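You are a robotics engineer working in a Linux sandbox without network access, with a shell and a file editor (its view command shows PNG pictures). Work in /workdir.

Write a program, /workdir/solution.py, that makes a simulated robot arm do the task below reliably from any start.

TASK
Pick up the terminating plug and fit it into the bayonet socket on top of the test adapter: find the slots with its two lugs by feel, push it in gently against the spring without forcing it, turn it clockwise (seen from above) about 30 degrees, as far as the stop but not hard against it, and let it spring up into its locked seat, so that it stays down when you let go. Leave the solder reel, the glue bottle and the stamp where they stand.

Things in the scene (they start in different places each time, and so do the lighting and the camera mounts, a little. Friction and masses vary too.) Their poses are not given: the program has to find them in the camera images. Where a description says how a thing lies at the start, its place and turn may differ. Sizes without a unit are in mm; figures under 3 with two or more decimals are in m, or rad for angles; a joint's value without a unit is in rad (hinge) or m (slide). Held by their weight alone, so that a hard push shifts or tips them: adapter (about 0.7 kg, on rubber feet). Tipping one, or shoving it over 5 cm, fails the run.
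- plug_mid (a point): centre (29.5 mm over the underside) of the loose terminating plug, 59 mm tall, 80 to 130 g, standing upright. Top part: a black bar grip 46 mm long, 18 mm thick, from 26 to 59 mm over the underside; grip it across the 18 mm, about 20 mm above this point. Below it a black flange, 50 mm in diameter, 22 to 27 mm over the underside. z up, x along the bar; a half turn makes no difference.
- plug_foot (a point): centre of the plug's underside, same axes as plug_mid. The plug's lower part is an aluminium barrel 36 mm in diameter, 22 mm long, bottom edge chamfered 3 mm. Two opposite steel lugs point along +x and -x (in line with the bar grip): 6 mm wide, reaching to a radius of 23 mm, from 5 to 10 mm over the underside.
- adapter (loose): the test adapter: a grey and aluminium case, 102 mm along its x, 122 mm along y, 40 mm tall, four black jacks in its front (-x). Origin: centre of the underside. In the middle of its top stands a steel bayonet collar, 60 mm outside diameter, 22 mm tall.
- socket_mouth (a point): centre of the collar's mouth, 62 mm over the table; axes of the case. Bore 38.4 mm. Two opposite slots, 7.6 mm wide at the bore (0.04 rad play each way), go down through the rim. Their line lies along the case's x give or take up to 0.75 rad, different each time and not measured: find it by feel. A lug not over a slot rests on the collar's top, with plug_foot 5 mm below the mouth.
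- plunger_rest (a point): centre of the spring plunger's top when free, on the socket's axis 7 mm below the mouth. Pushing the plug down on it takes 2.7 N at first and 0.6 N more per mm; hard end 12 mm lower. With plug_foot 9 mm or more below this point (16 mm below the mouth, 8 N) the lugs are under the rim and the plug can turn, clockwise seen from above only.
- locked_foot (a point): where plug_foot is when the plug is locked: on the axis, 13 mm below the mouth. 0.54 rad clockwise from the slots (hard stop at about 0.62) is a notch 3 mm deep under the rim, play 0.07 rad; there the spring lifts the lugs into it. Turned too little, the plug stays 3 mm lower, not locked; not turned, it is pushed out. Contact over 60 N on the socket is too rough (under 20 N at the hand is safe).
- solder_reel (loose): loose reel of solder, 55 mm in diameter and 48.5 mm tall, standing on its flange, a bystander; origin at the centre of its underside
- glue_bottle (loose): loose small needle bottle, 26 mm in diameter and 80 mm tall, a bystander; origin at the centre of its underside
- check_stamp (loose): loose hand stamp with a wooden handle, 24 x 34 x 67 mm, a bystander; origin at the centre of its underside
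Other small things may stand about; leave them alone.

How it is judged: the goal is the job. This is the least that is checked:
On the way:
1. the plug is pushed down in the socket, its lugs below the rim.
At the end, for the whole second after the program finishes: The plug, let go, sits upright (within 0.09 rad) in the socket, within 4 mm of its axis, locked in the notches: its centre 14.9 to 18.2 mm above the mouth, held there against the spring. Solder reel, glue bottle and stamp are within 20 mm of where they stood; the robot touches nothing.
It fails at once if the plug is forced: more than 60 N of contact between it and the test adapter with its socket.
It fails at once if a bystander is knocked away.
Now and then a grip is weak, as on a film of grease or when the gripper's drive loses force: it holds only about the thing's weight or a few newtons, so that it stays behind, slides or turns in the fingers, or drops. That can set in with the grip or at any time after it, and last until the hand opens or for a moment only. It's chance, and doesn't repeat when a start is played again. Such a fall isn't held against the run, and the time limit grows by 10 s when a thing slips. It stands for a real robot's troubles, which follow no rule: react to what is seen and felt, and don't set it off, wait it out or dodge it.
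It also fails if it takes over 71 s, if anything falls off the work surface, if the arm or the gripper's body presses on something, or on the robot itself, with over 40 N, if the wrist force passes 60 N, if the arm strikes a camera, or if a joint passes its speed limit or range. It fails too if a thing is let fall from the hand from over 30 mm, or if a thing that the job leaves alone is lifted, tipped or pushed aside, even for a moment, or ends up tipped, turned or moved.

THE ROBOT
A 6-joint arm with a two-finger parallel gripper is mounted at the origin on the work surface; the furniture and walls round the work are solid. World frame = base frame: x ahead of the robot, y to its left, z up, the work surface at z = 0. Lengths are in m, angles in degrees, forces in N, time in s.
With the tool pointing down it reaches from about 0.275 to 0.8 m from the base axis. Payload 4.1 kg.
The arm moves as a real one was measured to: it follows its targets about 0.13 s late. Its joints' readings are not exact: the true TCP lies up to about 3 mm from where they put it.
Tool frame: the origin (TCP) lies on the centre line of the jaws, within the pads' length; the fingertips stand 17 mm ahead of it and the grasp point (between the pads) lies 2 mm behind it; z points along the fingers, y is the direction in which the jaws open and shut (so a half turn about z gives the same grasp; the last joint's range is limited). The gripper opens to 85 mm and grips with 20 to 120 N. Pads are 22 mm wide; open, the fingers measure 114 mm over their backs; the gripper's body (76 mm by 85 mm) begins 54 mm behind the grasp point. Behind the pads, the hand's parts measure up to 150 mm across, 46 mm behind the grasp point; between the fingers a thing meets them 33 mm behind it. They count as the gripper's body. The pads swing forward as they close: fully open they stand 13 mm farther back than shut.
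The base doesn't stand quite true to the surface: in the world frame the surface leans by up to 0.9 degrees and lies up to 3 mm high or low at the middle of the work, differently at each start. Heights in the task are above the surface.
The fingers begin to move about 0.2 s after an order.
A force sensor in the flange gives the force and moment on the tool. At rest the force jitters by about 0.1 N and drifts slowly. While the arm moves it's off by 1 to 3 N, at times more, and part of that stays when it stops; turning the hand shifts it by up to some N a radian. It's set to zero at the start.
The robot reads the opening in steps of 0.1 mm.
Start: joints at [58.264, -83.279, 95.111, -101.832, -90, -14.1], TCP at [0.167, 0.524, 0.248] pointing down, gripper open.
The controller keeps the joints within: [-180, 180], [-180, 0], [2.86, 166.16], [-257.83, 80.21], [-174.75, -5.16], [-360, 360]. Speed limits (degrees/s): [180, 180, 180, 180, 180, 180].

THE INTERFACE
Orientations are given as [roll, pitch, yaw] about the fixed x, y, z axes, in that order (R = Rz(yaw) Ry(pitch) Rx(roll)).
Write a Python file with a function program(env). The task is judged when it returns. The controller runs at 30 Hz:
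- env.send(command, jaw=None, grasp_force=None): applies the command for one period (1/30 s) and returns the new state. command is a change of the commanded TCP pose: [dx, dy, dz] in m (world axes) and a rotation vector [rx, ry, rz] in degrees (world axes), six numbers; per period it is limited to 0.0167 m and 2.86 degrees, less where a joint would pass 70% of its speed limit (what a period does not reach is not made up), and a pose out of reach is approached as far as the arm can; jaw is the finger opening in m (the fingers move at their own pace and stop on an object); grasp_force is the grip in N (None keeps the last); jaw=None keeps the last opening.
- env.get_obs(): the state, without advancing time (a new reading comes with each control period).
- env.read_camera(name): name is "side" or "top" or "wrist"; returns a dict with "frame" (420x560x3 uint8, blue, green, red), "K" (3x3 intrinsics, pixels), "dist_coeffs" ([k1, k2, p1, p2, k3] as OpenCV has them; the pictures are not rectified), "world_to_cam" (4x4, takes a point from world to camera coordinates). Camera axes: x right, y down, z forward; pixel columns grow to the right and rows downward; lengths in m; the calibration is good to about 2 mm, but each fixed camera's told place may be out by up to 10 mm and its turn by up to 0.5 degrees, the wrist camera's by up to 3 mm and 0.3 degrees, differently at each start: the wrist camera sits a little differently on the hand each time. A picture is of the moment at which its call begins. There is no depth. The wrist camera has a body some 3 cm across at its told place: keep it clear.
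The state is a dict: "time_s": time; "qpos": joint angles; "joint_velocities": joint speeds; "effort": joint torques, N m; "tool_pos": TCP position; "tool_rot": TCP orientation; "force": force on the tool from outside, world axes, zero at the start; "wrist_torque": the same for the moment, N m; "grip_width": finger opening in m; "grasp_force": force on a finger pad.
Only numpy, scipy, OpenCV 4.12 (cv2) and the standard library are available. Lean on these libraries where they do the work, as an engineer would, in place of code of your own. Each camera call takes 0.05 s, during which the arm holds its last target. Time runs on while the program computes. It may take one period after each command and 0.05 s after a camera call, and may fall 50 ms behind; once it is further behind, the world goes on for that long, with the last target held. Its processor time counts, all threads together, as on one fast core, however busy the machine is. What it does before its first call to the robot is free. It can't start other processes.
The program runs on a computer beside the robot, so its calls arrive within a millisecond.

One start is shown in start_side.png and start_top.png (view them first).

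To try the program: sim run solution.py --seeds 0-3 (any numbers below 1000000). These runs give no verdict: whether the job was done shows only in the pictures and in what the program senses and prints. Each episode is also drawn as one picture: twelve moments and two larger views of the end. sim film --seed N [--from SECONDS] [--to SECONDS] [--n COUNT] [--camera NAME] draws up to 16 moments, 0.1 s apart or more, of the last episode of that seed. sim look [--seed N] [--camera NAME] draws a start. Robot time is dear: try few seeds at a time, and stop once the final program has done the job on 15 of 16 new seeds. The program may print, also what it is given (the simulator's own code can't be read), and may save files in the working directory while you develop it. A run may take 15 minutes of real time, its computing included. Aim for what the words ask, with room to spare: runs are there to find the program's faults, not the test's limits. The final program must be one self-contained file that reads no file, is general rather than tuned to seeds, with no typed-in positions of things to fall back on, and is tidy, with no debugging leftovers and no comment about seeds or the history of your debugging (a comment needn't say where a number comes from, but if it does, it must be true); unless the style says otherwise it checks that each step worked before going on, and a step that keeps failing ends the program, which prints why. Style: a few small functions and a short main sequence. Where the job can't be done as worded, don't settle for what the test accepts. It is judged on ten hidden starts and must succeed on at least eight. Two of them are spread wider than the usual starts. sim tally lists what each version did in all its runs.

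View /workdir/start_side.png

View /workdir/start_top.png

```bash
cd /workdir; ls -la; sim --help; sim run --help; sim look --help; sim film --help; nproc; python3 -V
```

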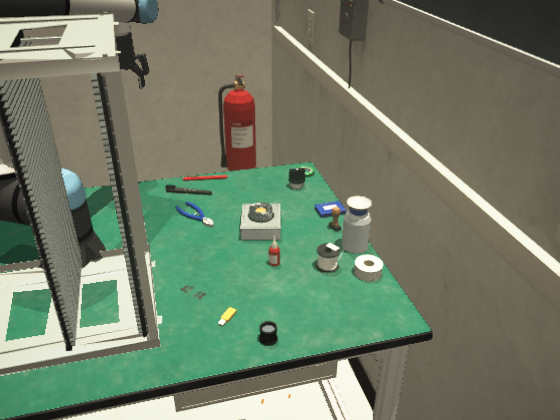

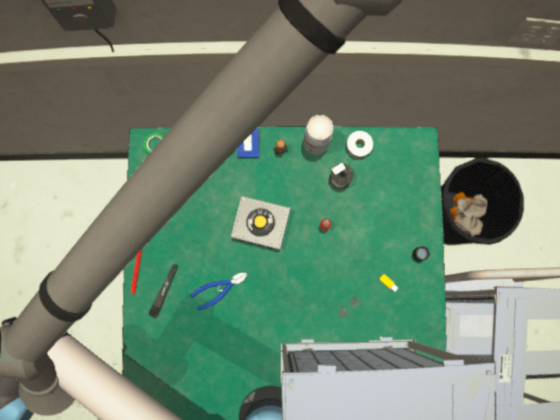

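```text
total 624
drwxr-xr-x  3 agent agent   4096 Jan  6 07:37 .
drwxr-xr-x 23 root  root    4096 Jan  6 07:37 ..
drwxr-xr-x  2 agent agent   4096 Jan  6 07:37 pics
-rw-r--r--  1 agent agent 306753 Jan  1  1970 start_side.png
-rw-r--r--  1 agent agent 318544 Jan  1  1970 start_top.png
usage: sim [-h] {run,look,film,tally} ...

positional arguments:
  {run,look,film,tally}

options:
  -h, --help            show this help message and exit
usage: sim run [-h] [--seeds SEEDS] [--film] program

positional arguments:
  program

options:
  -h, --help     show this help message and exit
  --seeds SEEDS
  --film
usage: sim look [-h] [--seed SEED] [--camera CAMERA]

options:
  -h, --help       show this help message and exit
  --seed SEED
  --camera CAMERA
usage: sim film [-h] [--seed SEED] [--from START] [--to STOP] [--n N]
                [--camera CAMERA]

options:
  -h, --help       show this help message and exit
  --seed SEED
  --from START
  --to STOP
  --n N
  --camera CAMERA
4
Python 3.13.15
```

```bash
cd /workdir; for s in 0 1 2 3; do sim look --seed $s; done; sim look --seed 0 --camera wrist; ls pics; python3 -c "import cv2,scipy,numpy;print(cv2.__version__,scipy.__version__,numpy.__version__)"; python3 -c "import matplotlib"
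```

```text
picture: /workdir/pics/look_1.png
picture: /workdir/pics/look_2.png
picture: /workdir/pics/look_3.png
picture: /workdir/pics/look_4.png
picture: /workdir/pics/look_5.png
look_1.png
look_2.png
look_3.png
look_4.png
look_5.png
4.12.0 1.16.1 2.3.5
Traceback (most recent call last):
  File "<string>", line 1, in <module>
    import matplotlib
ModuleNotFoundError: No module named 'matplotlib'
```

View /workdir/pics/look_1.png

View /workdir/pics/look_2.png

View /workdir/pics/look_3.png

View /workdir/pics/look_4.png

View /workdir/pics/look_5.png

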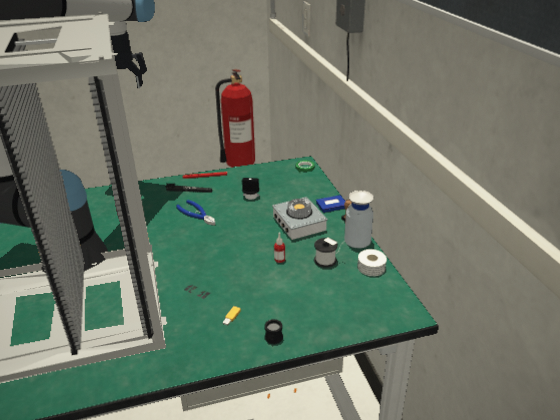

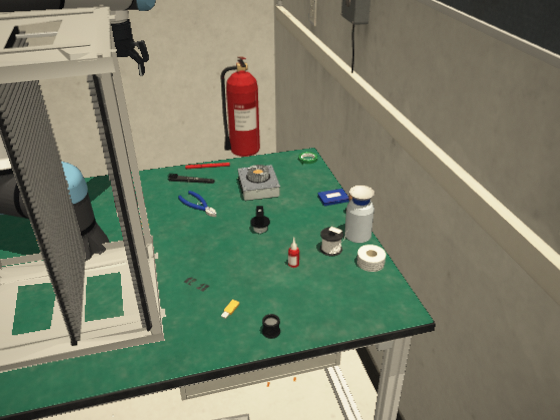

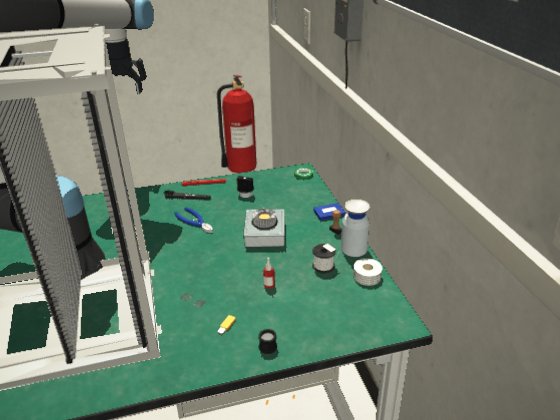

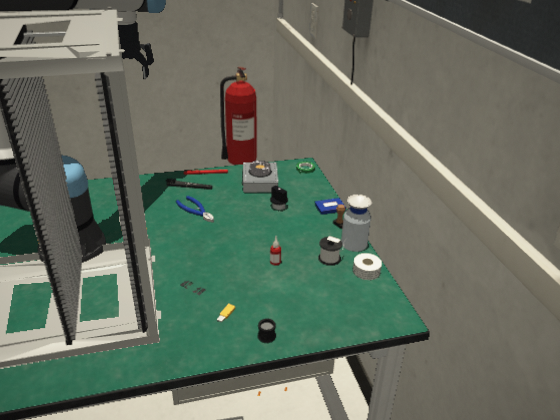

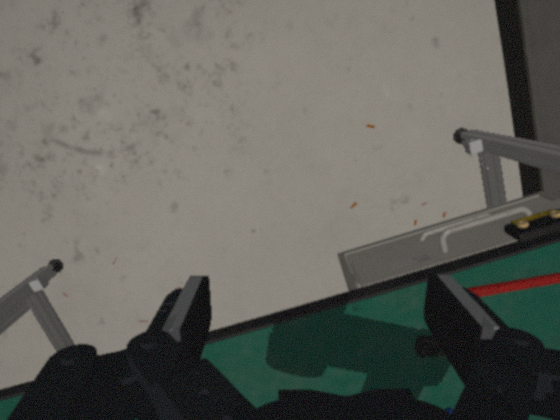

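```bash
cd /workdir; mkdir -p d; cat > p0.py <<'E'
import numpy as np, cv2, pickle
np.set_printoptions(precision=4,suppress=True)
def program(env):
    o=env.get_obs(); print(o)
    for n in ("side","top","wrist"):
        c=env.read_camera(n); print(n,c["K"],c["dist_coeffs"],np.linalg.inv(c["world_to_cam"]),sep="\n")
E
sim run p0.py --seeds 0; ls pics
```

```text
seed 0: ran (1.45 s)
  peaks (forces smoothed over 0.04 s; joint_speed as a share of its limit): {'wrist_N': 0.02, 'joint_speed': 0.0}
  printed:
    {'time_s': 0.0, 'qpos': array([  58.2636,  -83.2794,   95.1115, -101.8316,  -90.0002,  -14.1009]), 'joint_velocities': array([ 0.0865, -0.0401, -0.1825, -0.054 , -0.094 , -0.0064]), 'effort': array([ -0.0239, -28.2673, -22.6437,  -2.5076,  -0.0073,   0.0014]), 'tool_pos': array([0.1666, 0.5241, 0.2483]), 'tool_rot': array([179.9999,   0.0005,  72.3646]), 'force': array([0., 0., 0.]), 'wrist_torque': array([-0.    , -0.0006,  0.0004]), 'grasp_force': 0.0, 'grip_width': 0.085396}
    side
    [[520.3264   0.     280.7785]
     [  0.     520.3264 207.1313]
     [  0.       0.       1.    ]]
    [0.0168 0.     0.     0.     0.    ]
    [[ 0.9616 -0.1656  0.219   0.2163]
     [-0.2733 -0.5015  0.8209 -1.09  ]
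     [-0.0261 -0.8492 -0.5275  0.7602]
     [ 0.      0.      0.      1.    ]]
    top
    [[565.6292   0.     276.609 ]
     [  0.     565.6292 202.1606]
     [  0.       0.       1.    ]]
    [-0.226  0.     0.     0.     0.   ]
    [[-0.0003 -0.9841  0.1776  0.2913]
     [-1.      0.0014  0.0062  0.0007]
     [-0.0063 -0.1776 -0.9841  1.3654]
     [ 0.      0.      0.      1.    ]]
    wrist
    [[366.2908   0.     282.1589]
     [  0.     366.2908 207.2216]
     [  0.       0.       1.    ]]
    [-0.0333  0.      0.      0.      0.    ]
    [[ 0.9528 -0.2909 -0.0872  0.1773]
     [-0.3037 -0.9119 -0.276   0.5983]
     [ 0.0007  0.2894 -0.9572  0.3733]
     [ 0.      0.      0.      1.    ]]
1 run
look_1.png
look_2.png
look_3.png
look_4.png
look_5.png
```

```bash
cd /workdir; cat > p1.py <<'E'
import numpy as np, cv2, pickle, time
from scipy.spatial.transform import Rotation as Ro
np.set_printoptions(precision=4,suppress=True)
def program(env):
    o=env.get_obs(); P=o['tool_pos'].copy(); Y=[o['tool_rot'][2]]
    tag=str(int(time.time()*10)%10**7); out=[]
    def move(p,y,T):
        p0=P.copy();y0=Y[0];n=int(T*30)
        for i in range(1,n+1):
            s=i/n;s=s*s*(3-2*s);q=p0+(np.array(p)-p0)*s;yy=y0+(y-y0)*s
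            env.send([*(q-P),0,0,yy-Y[0]]);P[:]=q;Y[0]=yy
        for i in range(12):o=env.send([0]*6)
        print(o['tool_pos'],o['tool_rot'],o['qpos'],o['force'])
    def snap(n):
        c=env.read_camera(n);c['obs']=env.get_obs();c['name']=n;out.append(c)
    snap('top');snap('side')
    move([.45,.06,.36],90,2.5);snap('wrist')
    move([.47,.08,.36],0,2.0);snap('wrist');snap('top');snap('side')
    pickle.dump(out,open(f'/workdir/d/s{tag}.pkl','wb'));print(tag)
E
sim run p1.py --seeds 0-3; ls d pics
cat > mont.py <<'E'
import pickle,sys,cv2,numpy as np,glob
def mont(ims,cols,fn):
    while len(ims)%cols: ims.append(ims[0]*0)
    cv2.imwrite(fn,np.vstack([np.hstack(ims[i:i+cols]) for i in range(0,len(ims),cols)]))
E
python3 -c "
from mont import *
ims=[]
for f in sorted(glob.glob('d/s*.pkl')):
    o=pickle.load(open(f,'rb')); ims+=[o[i]['frame'] for i in (0,2,3)]
mont(ims,3,'m.png')"
```

View /workdir/m.png

```text
seed 0: ran (6.9 s)
  peaks (forces smoothed over 0.04 s; joint_speed as a share of its limit): {'wrist_N': 0.6, 'joint_speed': 0.38}
  printed:
    [0.45 0.06 0.36] [179.9991   0.0004  89.9981] [ -9.5721 -97.6973  92.9807 -85.2843 -90.0002 -99.5702] [-2.2072 -0.0195 -0.556 ]
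    [0.47 0.08 0.36] [179.9998  -0.0002   0.0041] [ -6.663  -94.4982  90.1515 -85.6535 -90.0002  -6.6672] [ 3.6838 -5.3965  0.111 ]
    2211150
seed 1: ran (6.9 s)
  peaks (forces smoothed over 0.04 s; joint_speed as a share of its limit): {'wrist_N': 0.6, 'joint_speed': 0.38}
  printed:
    [0.45 0.06 0.36] [-179.9996   -0.0005   89.9988] [ -9.5727 -97.6966  92.9821 -85.285  -89.9995 -99.5716] [-0.109   2.0512 -0.1604]
    [0.47 0.08 0.36] [179.9998  -0.0002   0.0034] [ -6.6644 -94.4982  90.1522 -85.6542 -90.0002  -6.6679] [-4.7056  0.5035  0.5408]
    2211150
seed 2: ran (6.9 s)
  peaks (forces smoothed over 0.04 s; joint_speed as a share of its limit): {'wrist_N': 0.61, 'joint_speed': 0.38}
  printed:
    [0.45 0.06 0.36] [179.9998   0.0002  89.9995] [ -9.5714 -97.696   92.98   -85.2843 -90.0002 -99.5709] [0.488  0.5055 0.2794]
    [0.47 0.08 0.36] [179.9998  -0.0002   0.0041] [ -6.663  -94.4968  90.1501 -85.6535 -90.0002  -6.6672] [-1.6644 -1.7327  0.2624]
    2211149
seed 3: ran (6.9 s)
  peaks (forces smoothed over 0.04 s; joint_speed as a share of its limit): {'wrist_N': 0.61, 'joint_speed': 0.38}
  printed:
    [0.45 0.06 0.36] [-179.9995    0.0001   89.9988] [ -9.5727 -97.696   92.9814 -85.285  -90.0002 -99.5716] [-0.7982 -0.4165 -0.833 ]
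    [0.47 0.08 0.36] [179.9998   0.0005   0.0041] [ -6.6637 -94.4975  90.1515 -85.6535 -90.0002  -6.6679] [ 0.2299 -1.452  -1.0078]
    2211148
seed 0 drawn, picture: /workdir/pics/film_5_0.png
seed 1 drawn, picture: /workdir/pics/film_5_1.png
seed 2 drawn, picture: /workdir/pics/film_5_2.png
seed 3 drawn, picture: /workdir/pics/film_5_3.png
4 run
d:
s2211148.pkl
s2211149.pkl
s2211150.pkl

pics:
film_5_0.png
film_5_1.png
film_5_2.png
film_5_3.png
look_1.png
look_2.png
look_3.png
look_4.png
look_5.png
```

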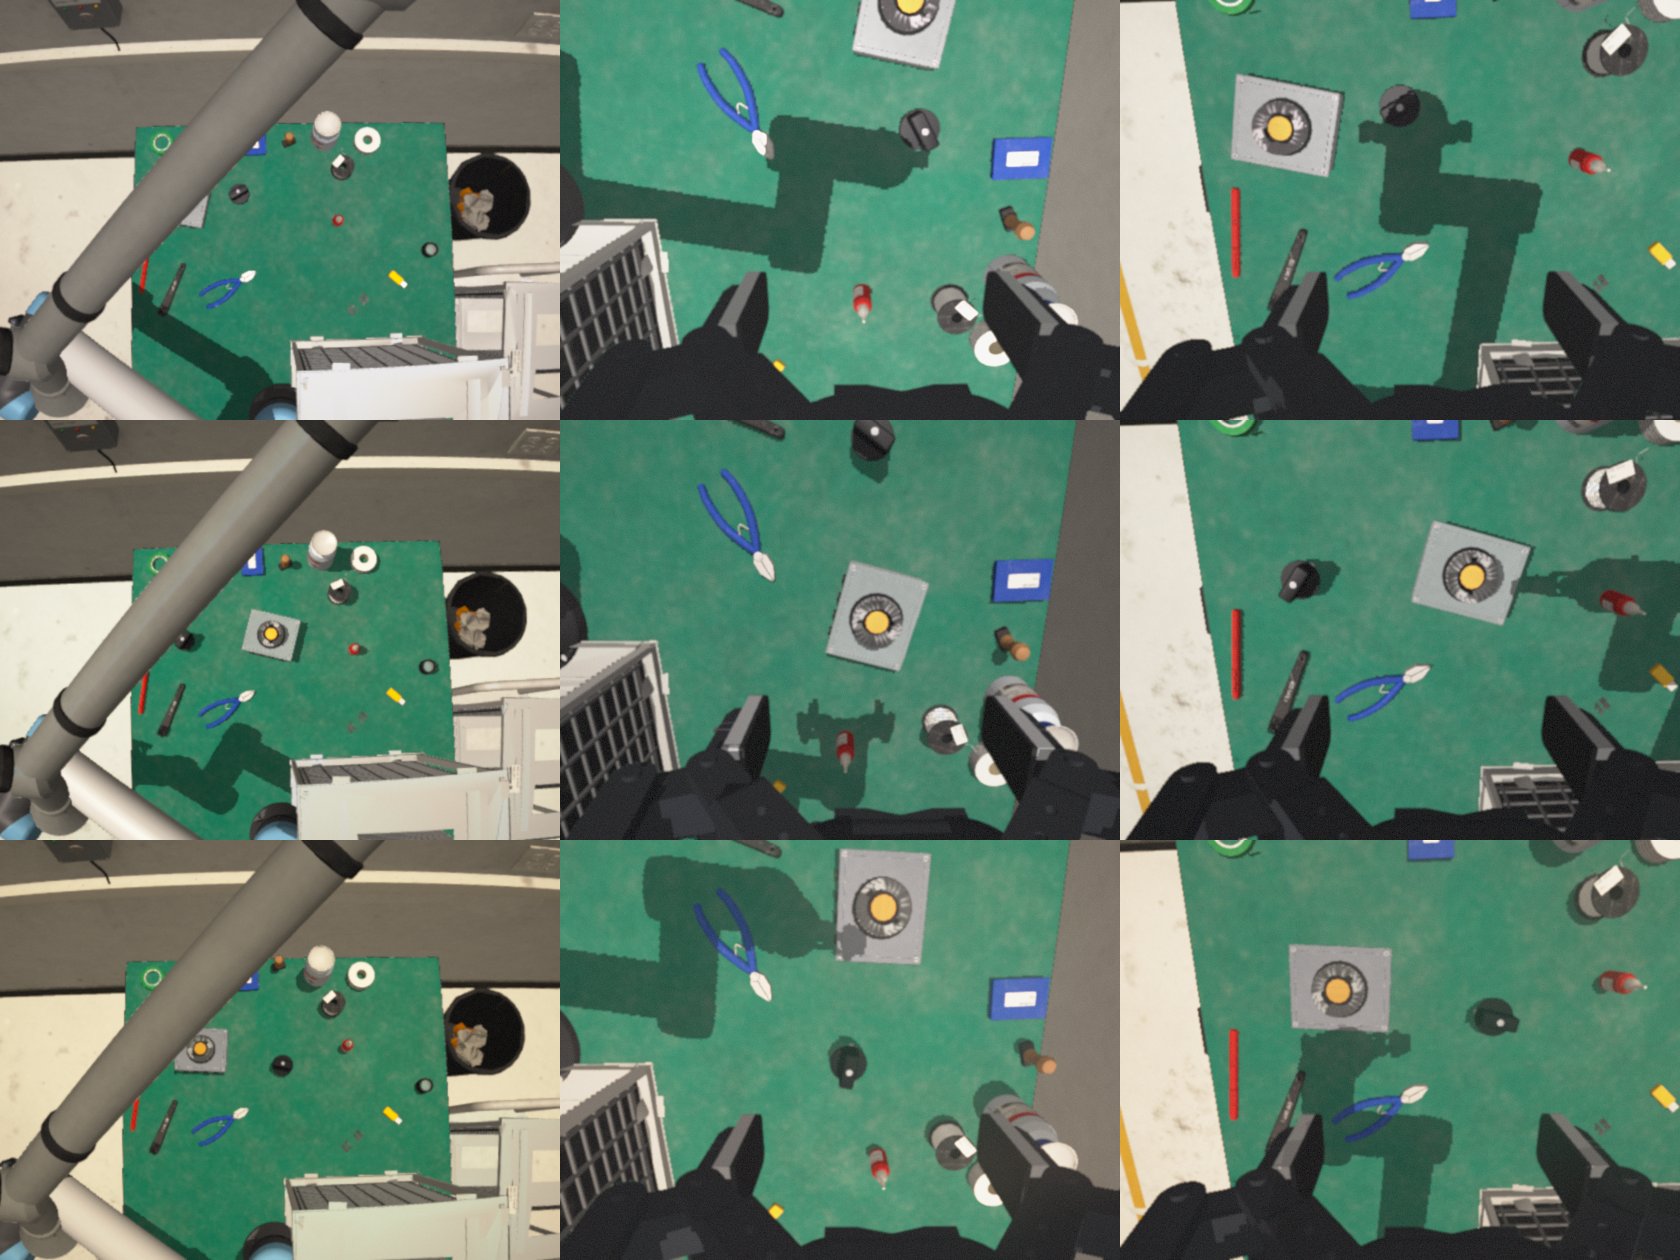

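```bash
cd /workdir; cat > p2.py <<'E'
import numpy as np, cv2, pickle, time
from scipy.spatial.transform import Rotation as Ro
np.set_printoptions(precision=4,suppress=True)
def back(c,uv,z):
    n=cv2.undistortPoints(np.array(uv,float).reshape(-1,1,2),c['K'],c['dist_coeffs']).reshape(-1,2)
    T=np.linalg.inv(c['world_to_cam']);d=np.c_[n,np.ones(len(n))]@T[:3,:3].T
    return T[:3,3]+d*((z-T[2,3])/d[:,2:])
def program(env):
    o=env.get_obs(); P=o['tool_pos'].copy(); Y=[o['tool_rot'][2]]
    out=[]
    def move(p,y,T):
        p0=P.copy();y0=Y[0];n=int(T*30)
        for i in range(1,n+1):
            s=i/n;s=s*s*(3-2*s);q=p0+(np.array(p)-p0)*s;yy=y0+(y-y0)*s
            env.send([*(q-P),0,0,yy-Y[0]]);P[:]=q;Y[0]=yy
        for i in range(12):o=env.send([0]*6)
        print(o['tool_pos'],o['tool_rot'],o['qpos'],o['force'],o['wrist_torque'])
    def snap(n):
        c=env.read_camera(n);c['obs']=env.get_obs();c['name']=n;out.append(c);return c
    move([.53,.1,.36],0,2.5);c=snap('wrist')
    tag='%d'%(c['K'][0,0]*1000)
    im=cv2.GaussianBlur(c['frame'],(3,3),0).astype(float);b,g,r=im.transpose(2,0,1)
    def best(m,z,A):
        n,l,st,ce=cv2.connectedComponentsWithStats(m.astype('uint8'));p=back(c,ce,z)
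        k=[i for i in range(1,n) if .38<p[i,0]<.66 and -.08<p[i,1]<.33]
        i=min(k,key=lambda i:abs(st[i,4]-A));print(st[i],p[i]);return p[i]
    s=best((r>1.5*b)&(g>1.3*b)&(r>g)&(r>120),.055,500)
    p=best(cv2.morphologyEx(((g<1.25*r)&(g<100)).astype('uint8'),cv2.MORPH_OPEN,np.ones((19,19))),.035,1200)
    for t in (s,p):
        for yaw,dx,z in ((0,-.01,.13),(0,-.07,.11),(90,-.03,.11)):
            a=np.radians(yaw)
            move([t[0]+dx*np.cos(a),t[1]+dx*np.sin(a),z],yaw,1.5);snap('wrist')
    pickle.dump(out,open(f'/workdir/d/c{tag}.pkl','wb'));print(tag)
E
sim run p2.py --seeds 3-5
python3 -c "
from mont import *
ims=[]
for f in sorted(glob.glob('d/c*.pkl')):
    o=pickle.load(open(f,'rb')); ims+=[o[i]['frame'] for i in range(1,7)]
mont(ims[:9],3,'m.png');mont(ims[9:],3,'m2.png')"
```

View /workdir/m.png

View /workdir/m2.png

```text
seed 3: ran (15.95 s)
  peaks (forces smoothed over 0.04 s; joint_speed as a share of its limit): {'wrist_N': 0.74, 'joint_speed': 0.5}
  printed:
    [0.53 0.1  0.36] [-179.9995   -0.0002    0.0014] [ -3.7004 -85.7415  81.4162 -85.6748 -89.9995  -3.7018] [-0.1913 -1.5568 -0.9037] [-0.0208  0.012  -0.012 ]
    [169 167  25  24 466] [0.5101 0.2339 0.055 ]
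    [285 139  24  20 476] [0.5429 0.0944 0.035 ]
    [0.5001 0.2339 0.13  ] [179.9996   0.0011   0.0007] [  11.0145  -77.3094  106.5048 -119.1942  -90.0002   11.0139] [-0.3429 -1.2798 -0.4644] [-0.0156 -0.0007 -0.0134]
    [0.4401 0.2339 0.11  ] [179.9998  -0.0003  -0.0007] [  12.3876  -82.6586  116.4667 -123.8084  -90.0002   12.3883] [ 0.3988 -1.7149  0.3133] [-0.0228 -0.0092 -0.0135]
    [0.5101 0.2039 0.11  ] [-179.9995   -0.0004   89.1373] [   7.6648  -76.2087  108.4898 -122.2807  -89.9995  -81.4725] [-0.7341  0.4041 -1.4136] [-0.0101  0.0149  0.0098]
    [0.5329 0.0944 0.13  ] [179.9998   0.0005   0.0055] [  -4.2855  -78.688   108.2423 -119.5538  -90.0002   -4.291 ] [-0.3007 -1.0775 -0.6766] [-0.0084  0.0225  0.0055]
    [0.4729 0.0944 0.11  ] [179.9998  -0.0002  -0.    ] [  -4.8397  -84.7755  118.8869 -124.1116  -90.0002   -4.8397] [ 0.3734 -1.8457 -0.8388] [-0.0239  0.0122 -0.0234]
    [0.5429 0.0644 0.11  ] [-179.9988    0.0001   89.1366] [  -7.4187  -76.5318  108.9106 -122.3776  -90.0002  -96.5553] [-1.3291 -0.2372 -1.1727] [-0.0091  0.0129  0.0043]
    366290
seed 4: stopped at 2.95 s: the program stopped with an error, or used up its computing time (2.95 s)
  peaks (forces smoothed over 0.04 s; joint_speed as a share of its limit): {'wrist_N': 0.61, 'joint_speed': 0.23}
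  printed:
    Traceback (most recent call last):
      File "/workdir/p2.py", line 28, in program
        p=best(cv2.morphologyEx(((g<1.25*r)&(g<100)).astype('uint8'),cv2.MORPH_OPEN,np.ones((19,19))),.035,1200)
      File "/workdir/p2.py", line 26, in best
        i=min(k,key=lambda i:abs(st[i,4]-A));print(st[i],p[i]);return p[i]
    ValueError: min() iterable argument is empty
    [0.53 0.1  0.36] [179.9999   0.0012   0.0014] [ -3.6997 -85.7408  81.4155 -85.6735 -90.0002  -3.7011] [0.1141 4.3659 0.4739] [ 0.1267  0.0061 -0.041 ]
    [376 230  23  22 376] [ 0.4299 -0.0208  0.055 ]
seed 5: ran (15.95 s)
  peaks (forces smoothed over 0.04 s; joint_speed as a share of its limit): {'wrist_N': 0.65, 'joint_speed': 0.49}
  printed:
    [0.53 0.1  0.36] [179.9999   0.0012   0.    ] [ -3.7011 -85.7415  81.4168 -85.6741 -90.0002  -3.7011] [ 2.6298 -1.2027 -0.2165] [-0.0958 -0.1675 -0.0658]
    [236 161  23  24 419] [0.5169 0.1539 0.055 ]
    [392 121  22  28 603] [ 0.5601 -0.0347  0.035 ]
    [0.5069 0.1539 0.13  ] [179.9998   0.0005  -0.0007] [   2.2414  -80.1518  110.0388 -119.8866  -90.0002    2.2421] [ 3.5266 -1.8131  0.5589] [-0.0858 -0.2022 -0.0787]
    [0.4469 0.1539 0.11  ] [179.9991   0.0004  -0.0007] [   2.5384  -86.0516  120.2971 -124.245   -90.0009    2.5391] [ 3.5886 -0.9341  0.2579] [-0.0529 -0.2324 -0.1256]
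    [0.5169 0.1239 0.11  ] [179.9998  -0.0005  89.136 ] [  -1.1173  -78.4226  111.3287 -122.9063  -89.9995  -90.2532] [ 0.1638 -0.3218  0.2105] [-0.0198  0.0167 -0.0029]
    [ 0.5501 -0.0347  0.13  ] [179.9997  -0.0001   0.0048] [ -17.681   -77.4167  106.643  -119.2266  -90.0002  -17.6858] [ 2.5609 -0.4039 -0.0562] [-0.0174 -0.1885 -0.0978]
    [ 0.4901 -0.0347  0.11  ] [179.9997  -0.0001  -0.0007] [ -19.8784  -83.5737  117.5256 -123.9521  -90.0002  -19.8777] [ 3.1362 -1.4094 -0.0032] [-0.0834 -0.1818 -0.0611]
    [ 0.5601 -0.0647  0.11  ] [-179.9995    0.       89.1366] [ -20.3391  -74.4155  106.115  -121.699   -90.0002 -109.4757] [-1.1696 -0.1875 -0.5196] [-0.0175  0.048  -0.0073]
    366290
seed 3 drawn, picture: /workdir/pics/film_8_3.png
seed 4 drawn, picture: /workdir/pics/film_8_4.png
seed 5 drawn, picture: /workdir/pics/film_8_5.png
3 run
Traceback (most recent call last):
  File "<string>", line 6, in <module>
    mont(ims[:9],3,'m.png');mont(ims[9:],3,'m2.png')
                            ~~~~^^^^^^^^^^^^^^^^^^^^
  File "/workdir/mont.py", line 4, in mont
    cv2.imwrite(fn,np.vstack([np.hstack(ims[i:i+cols]) for i in range(0,len(ims),cols)]))
                   ~~~~~~~~~^^^^^^^^^^^^^^^^^^^^^^^^^^^^^^^^^^^^^^^^^^^^^^^^^^^^^^^^^^^^
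ValueError: need at least one array to concatenate
```

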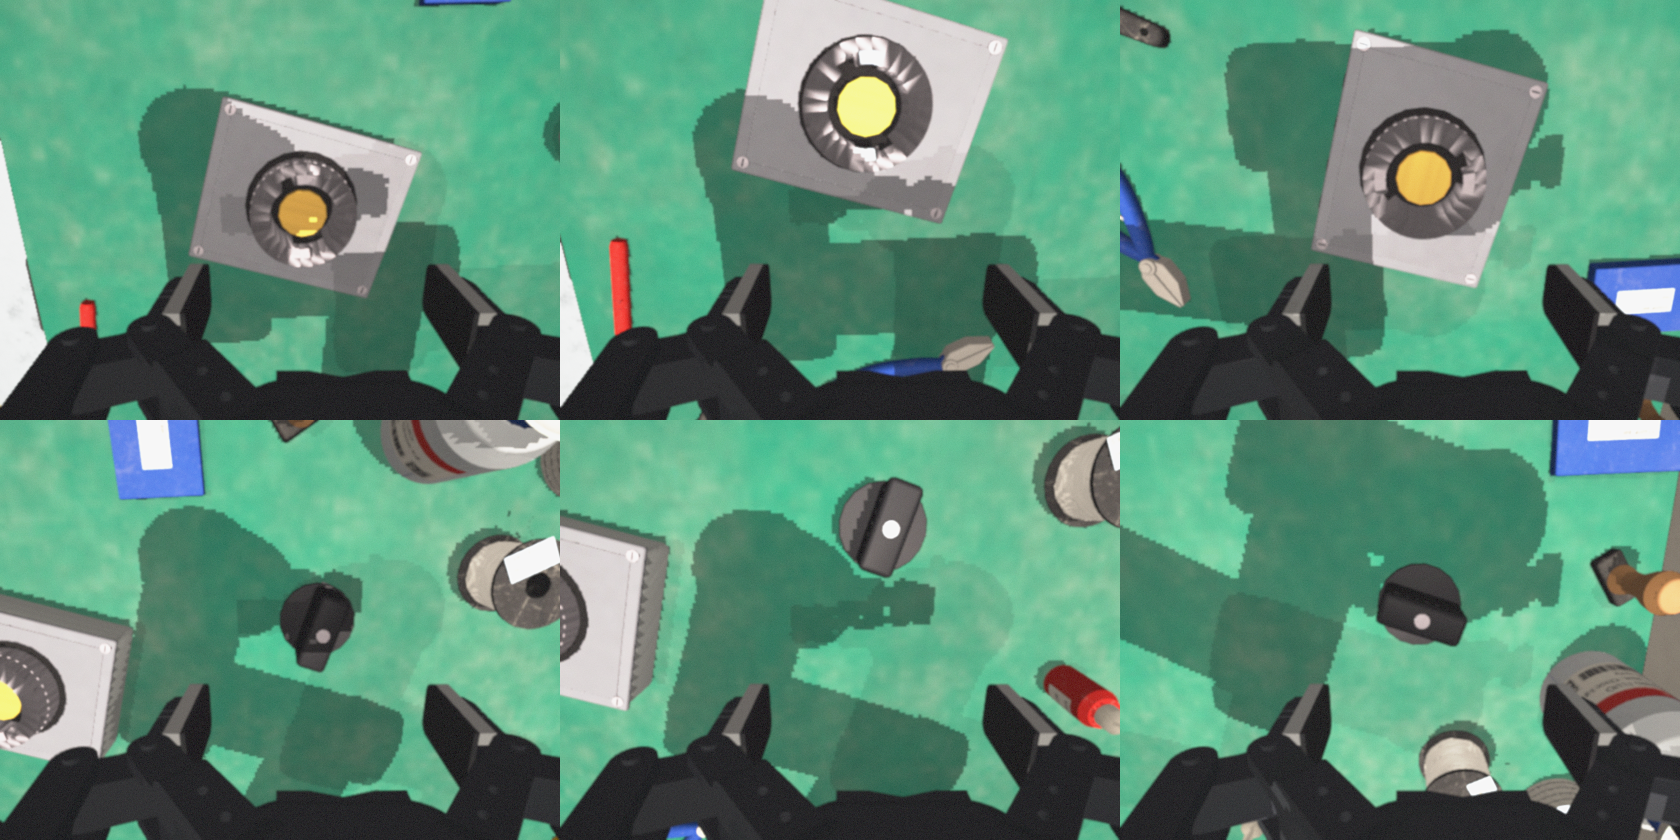

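```text
The path /workdir/m2.png does not exist. Please provide a valid path.
```

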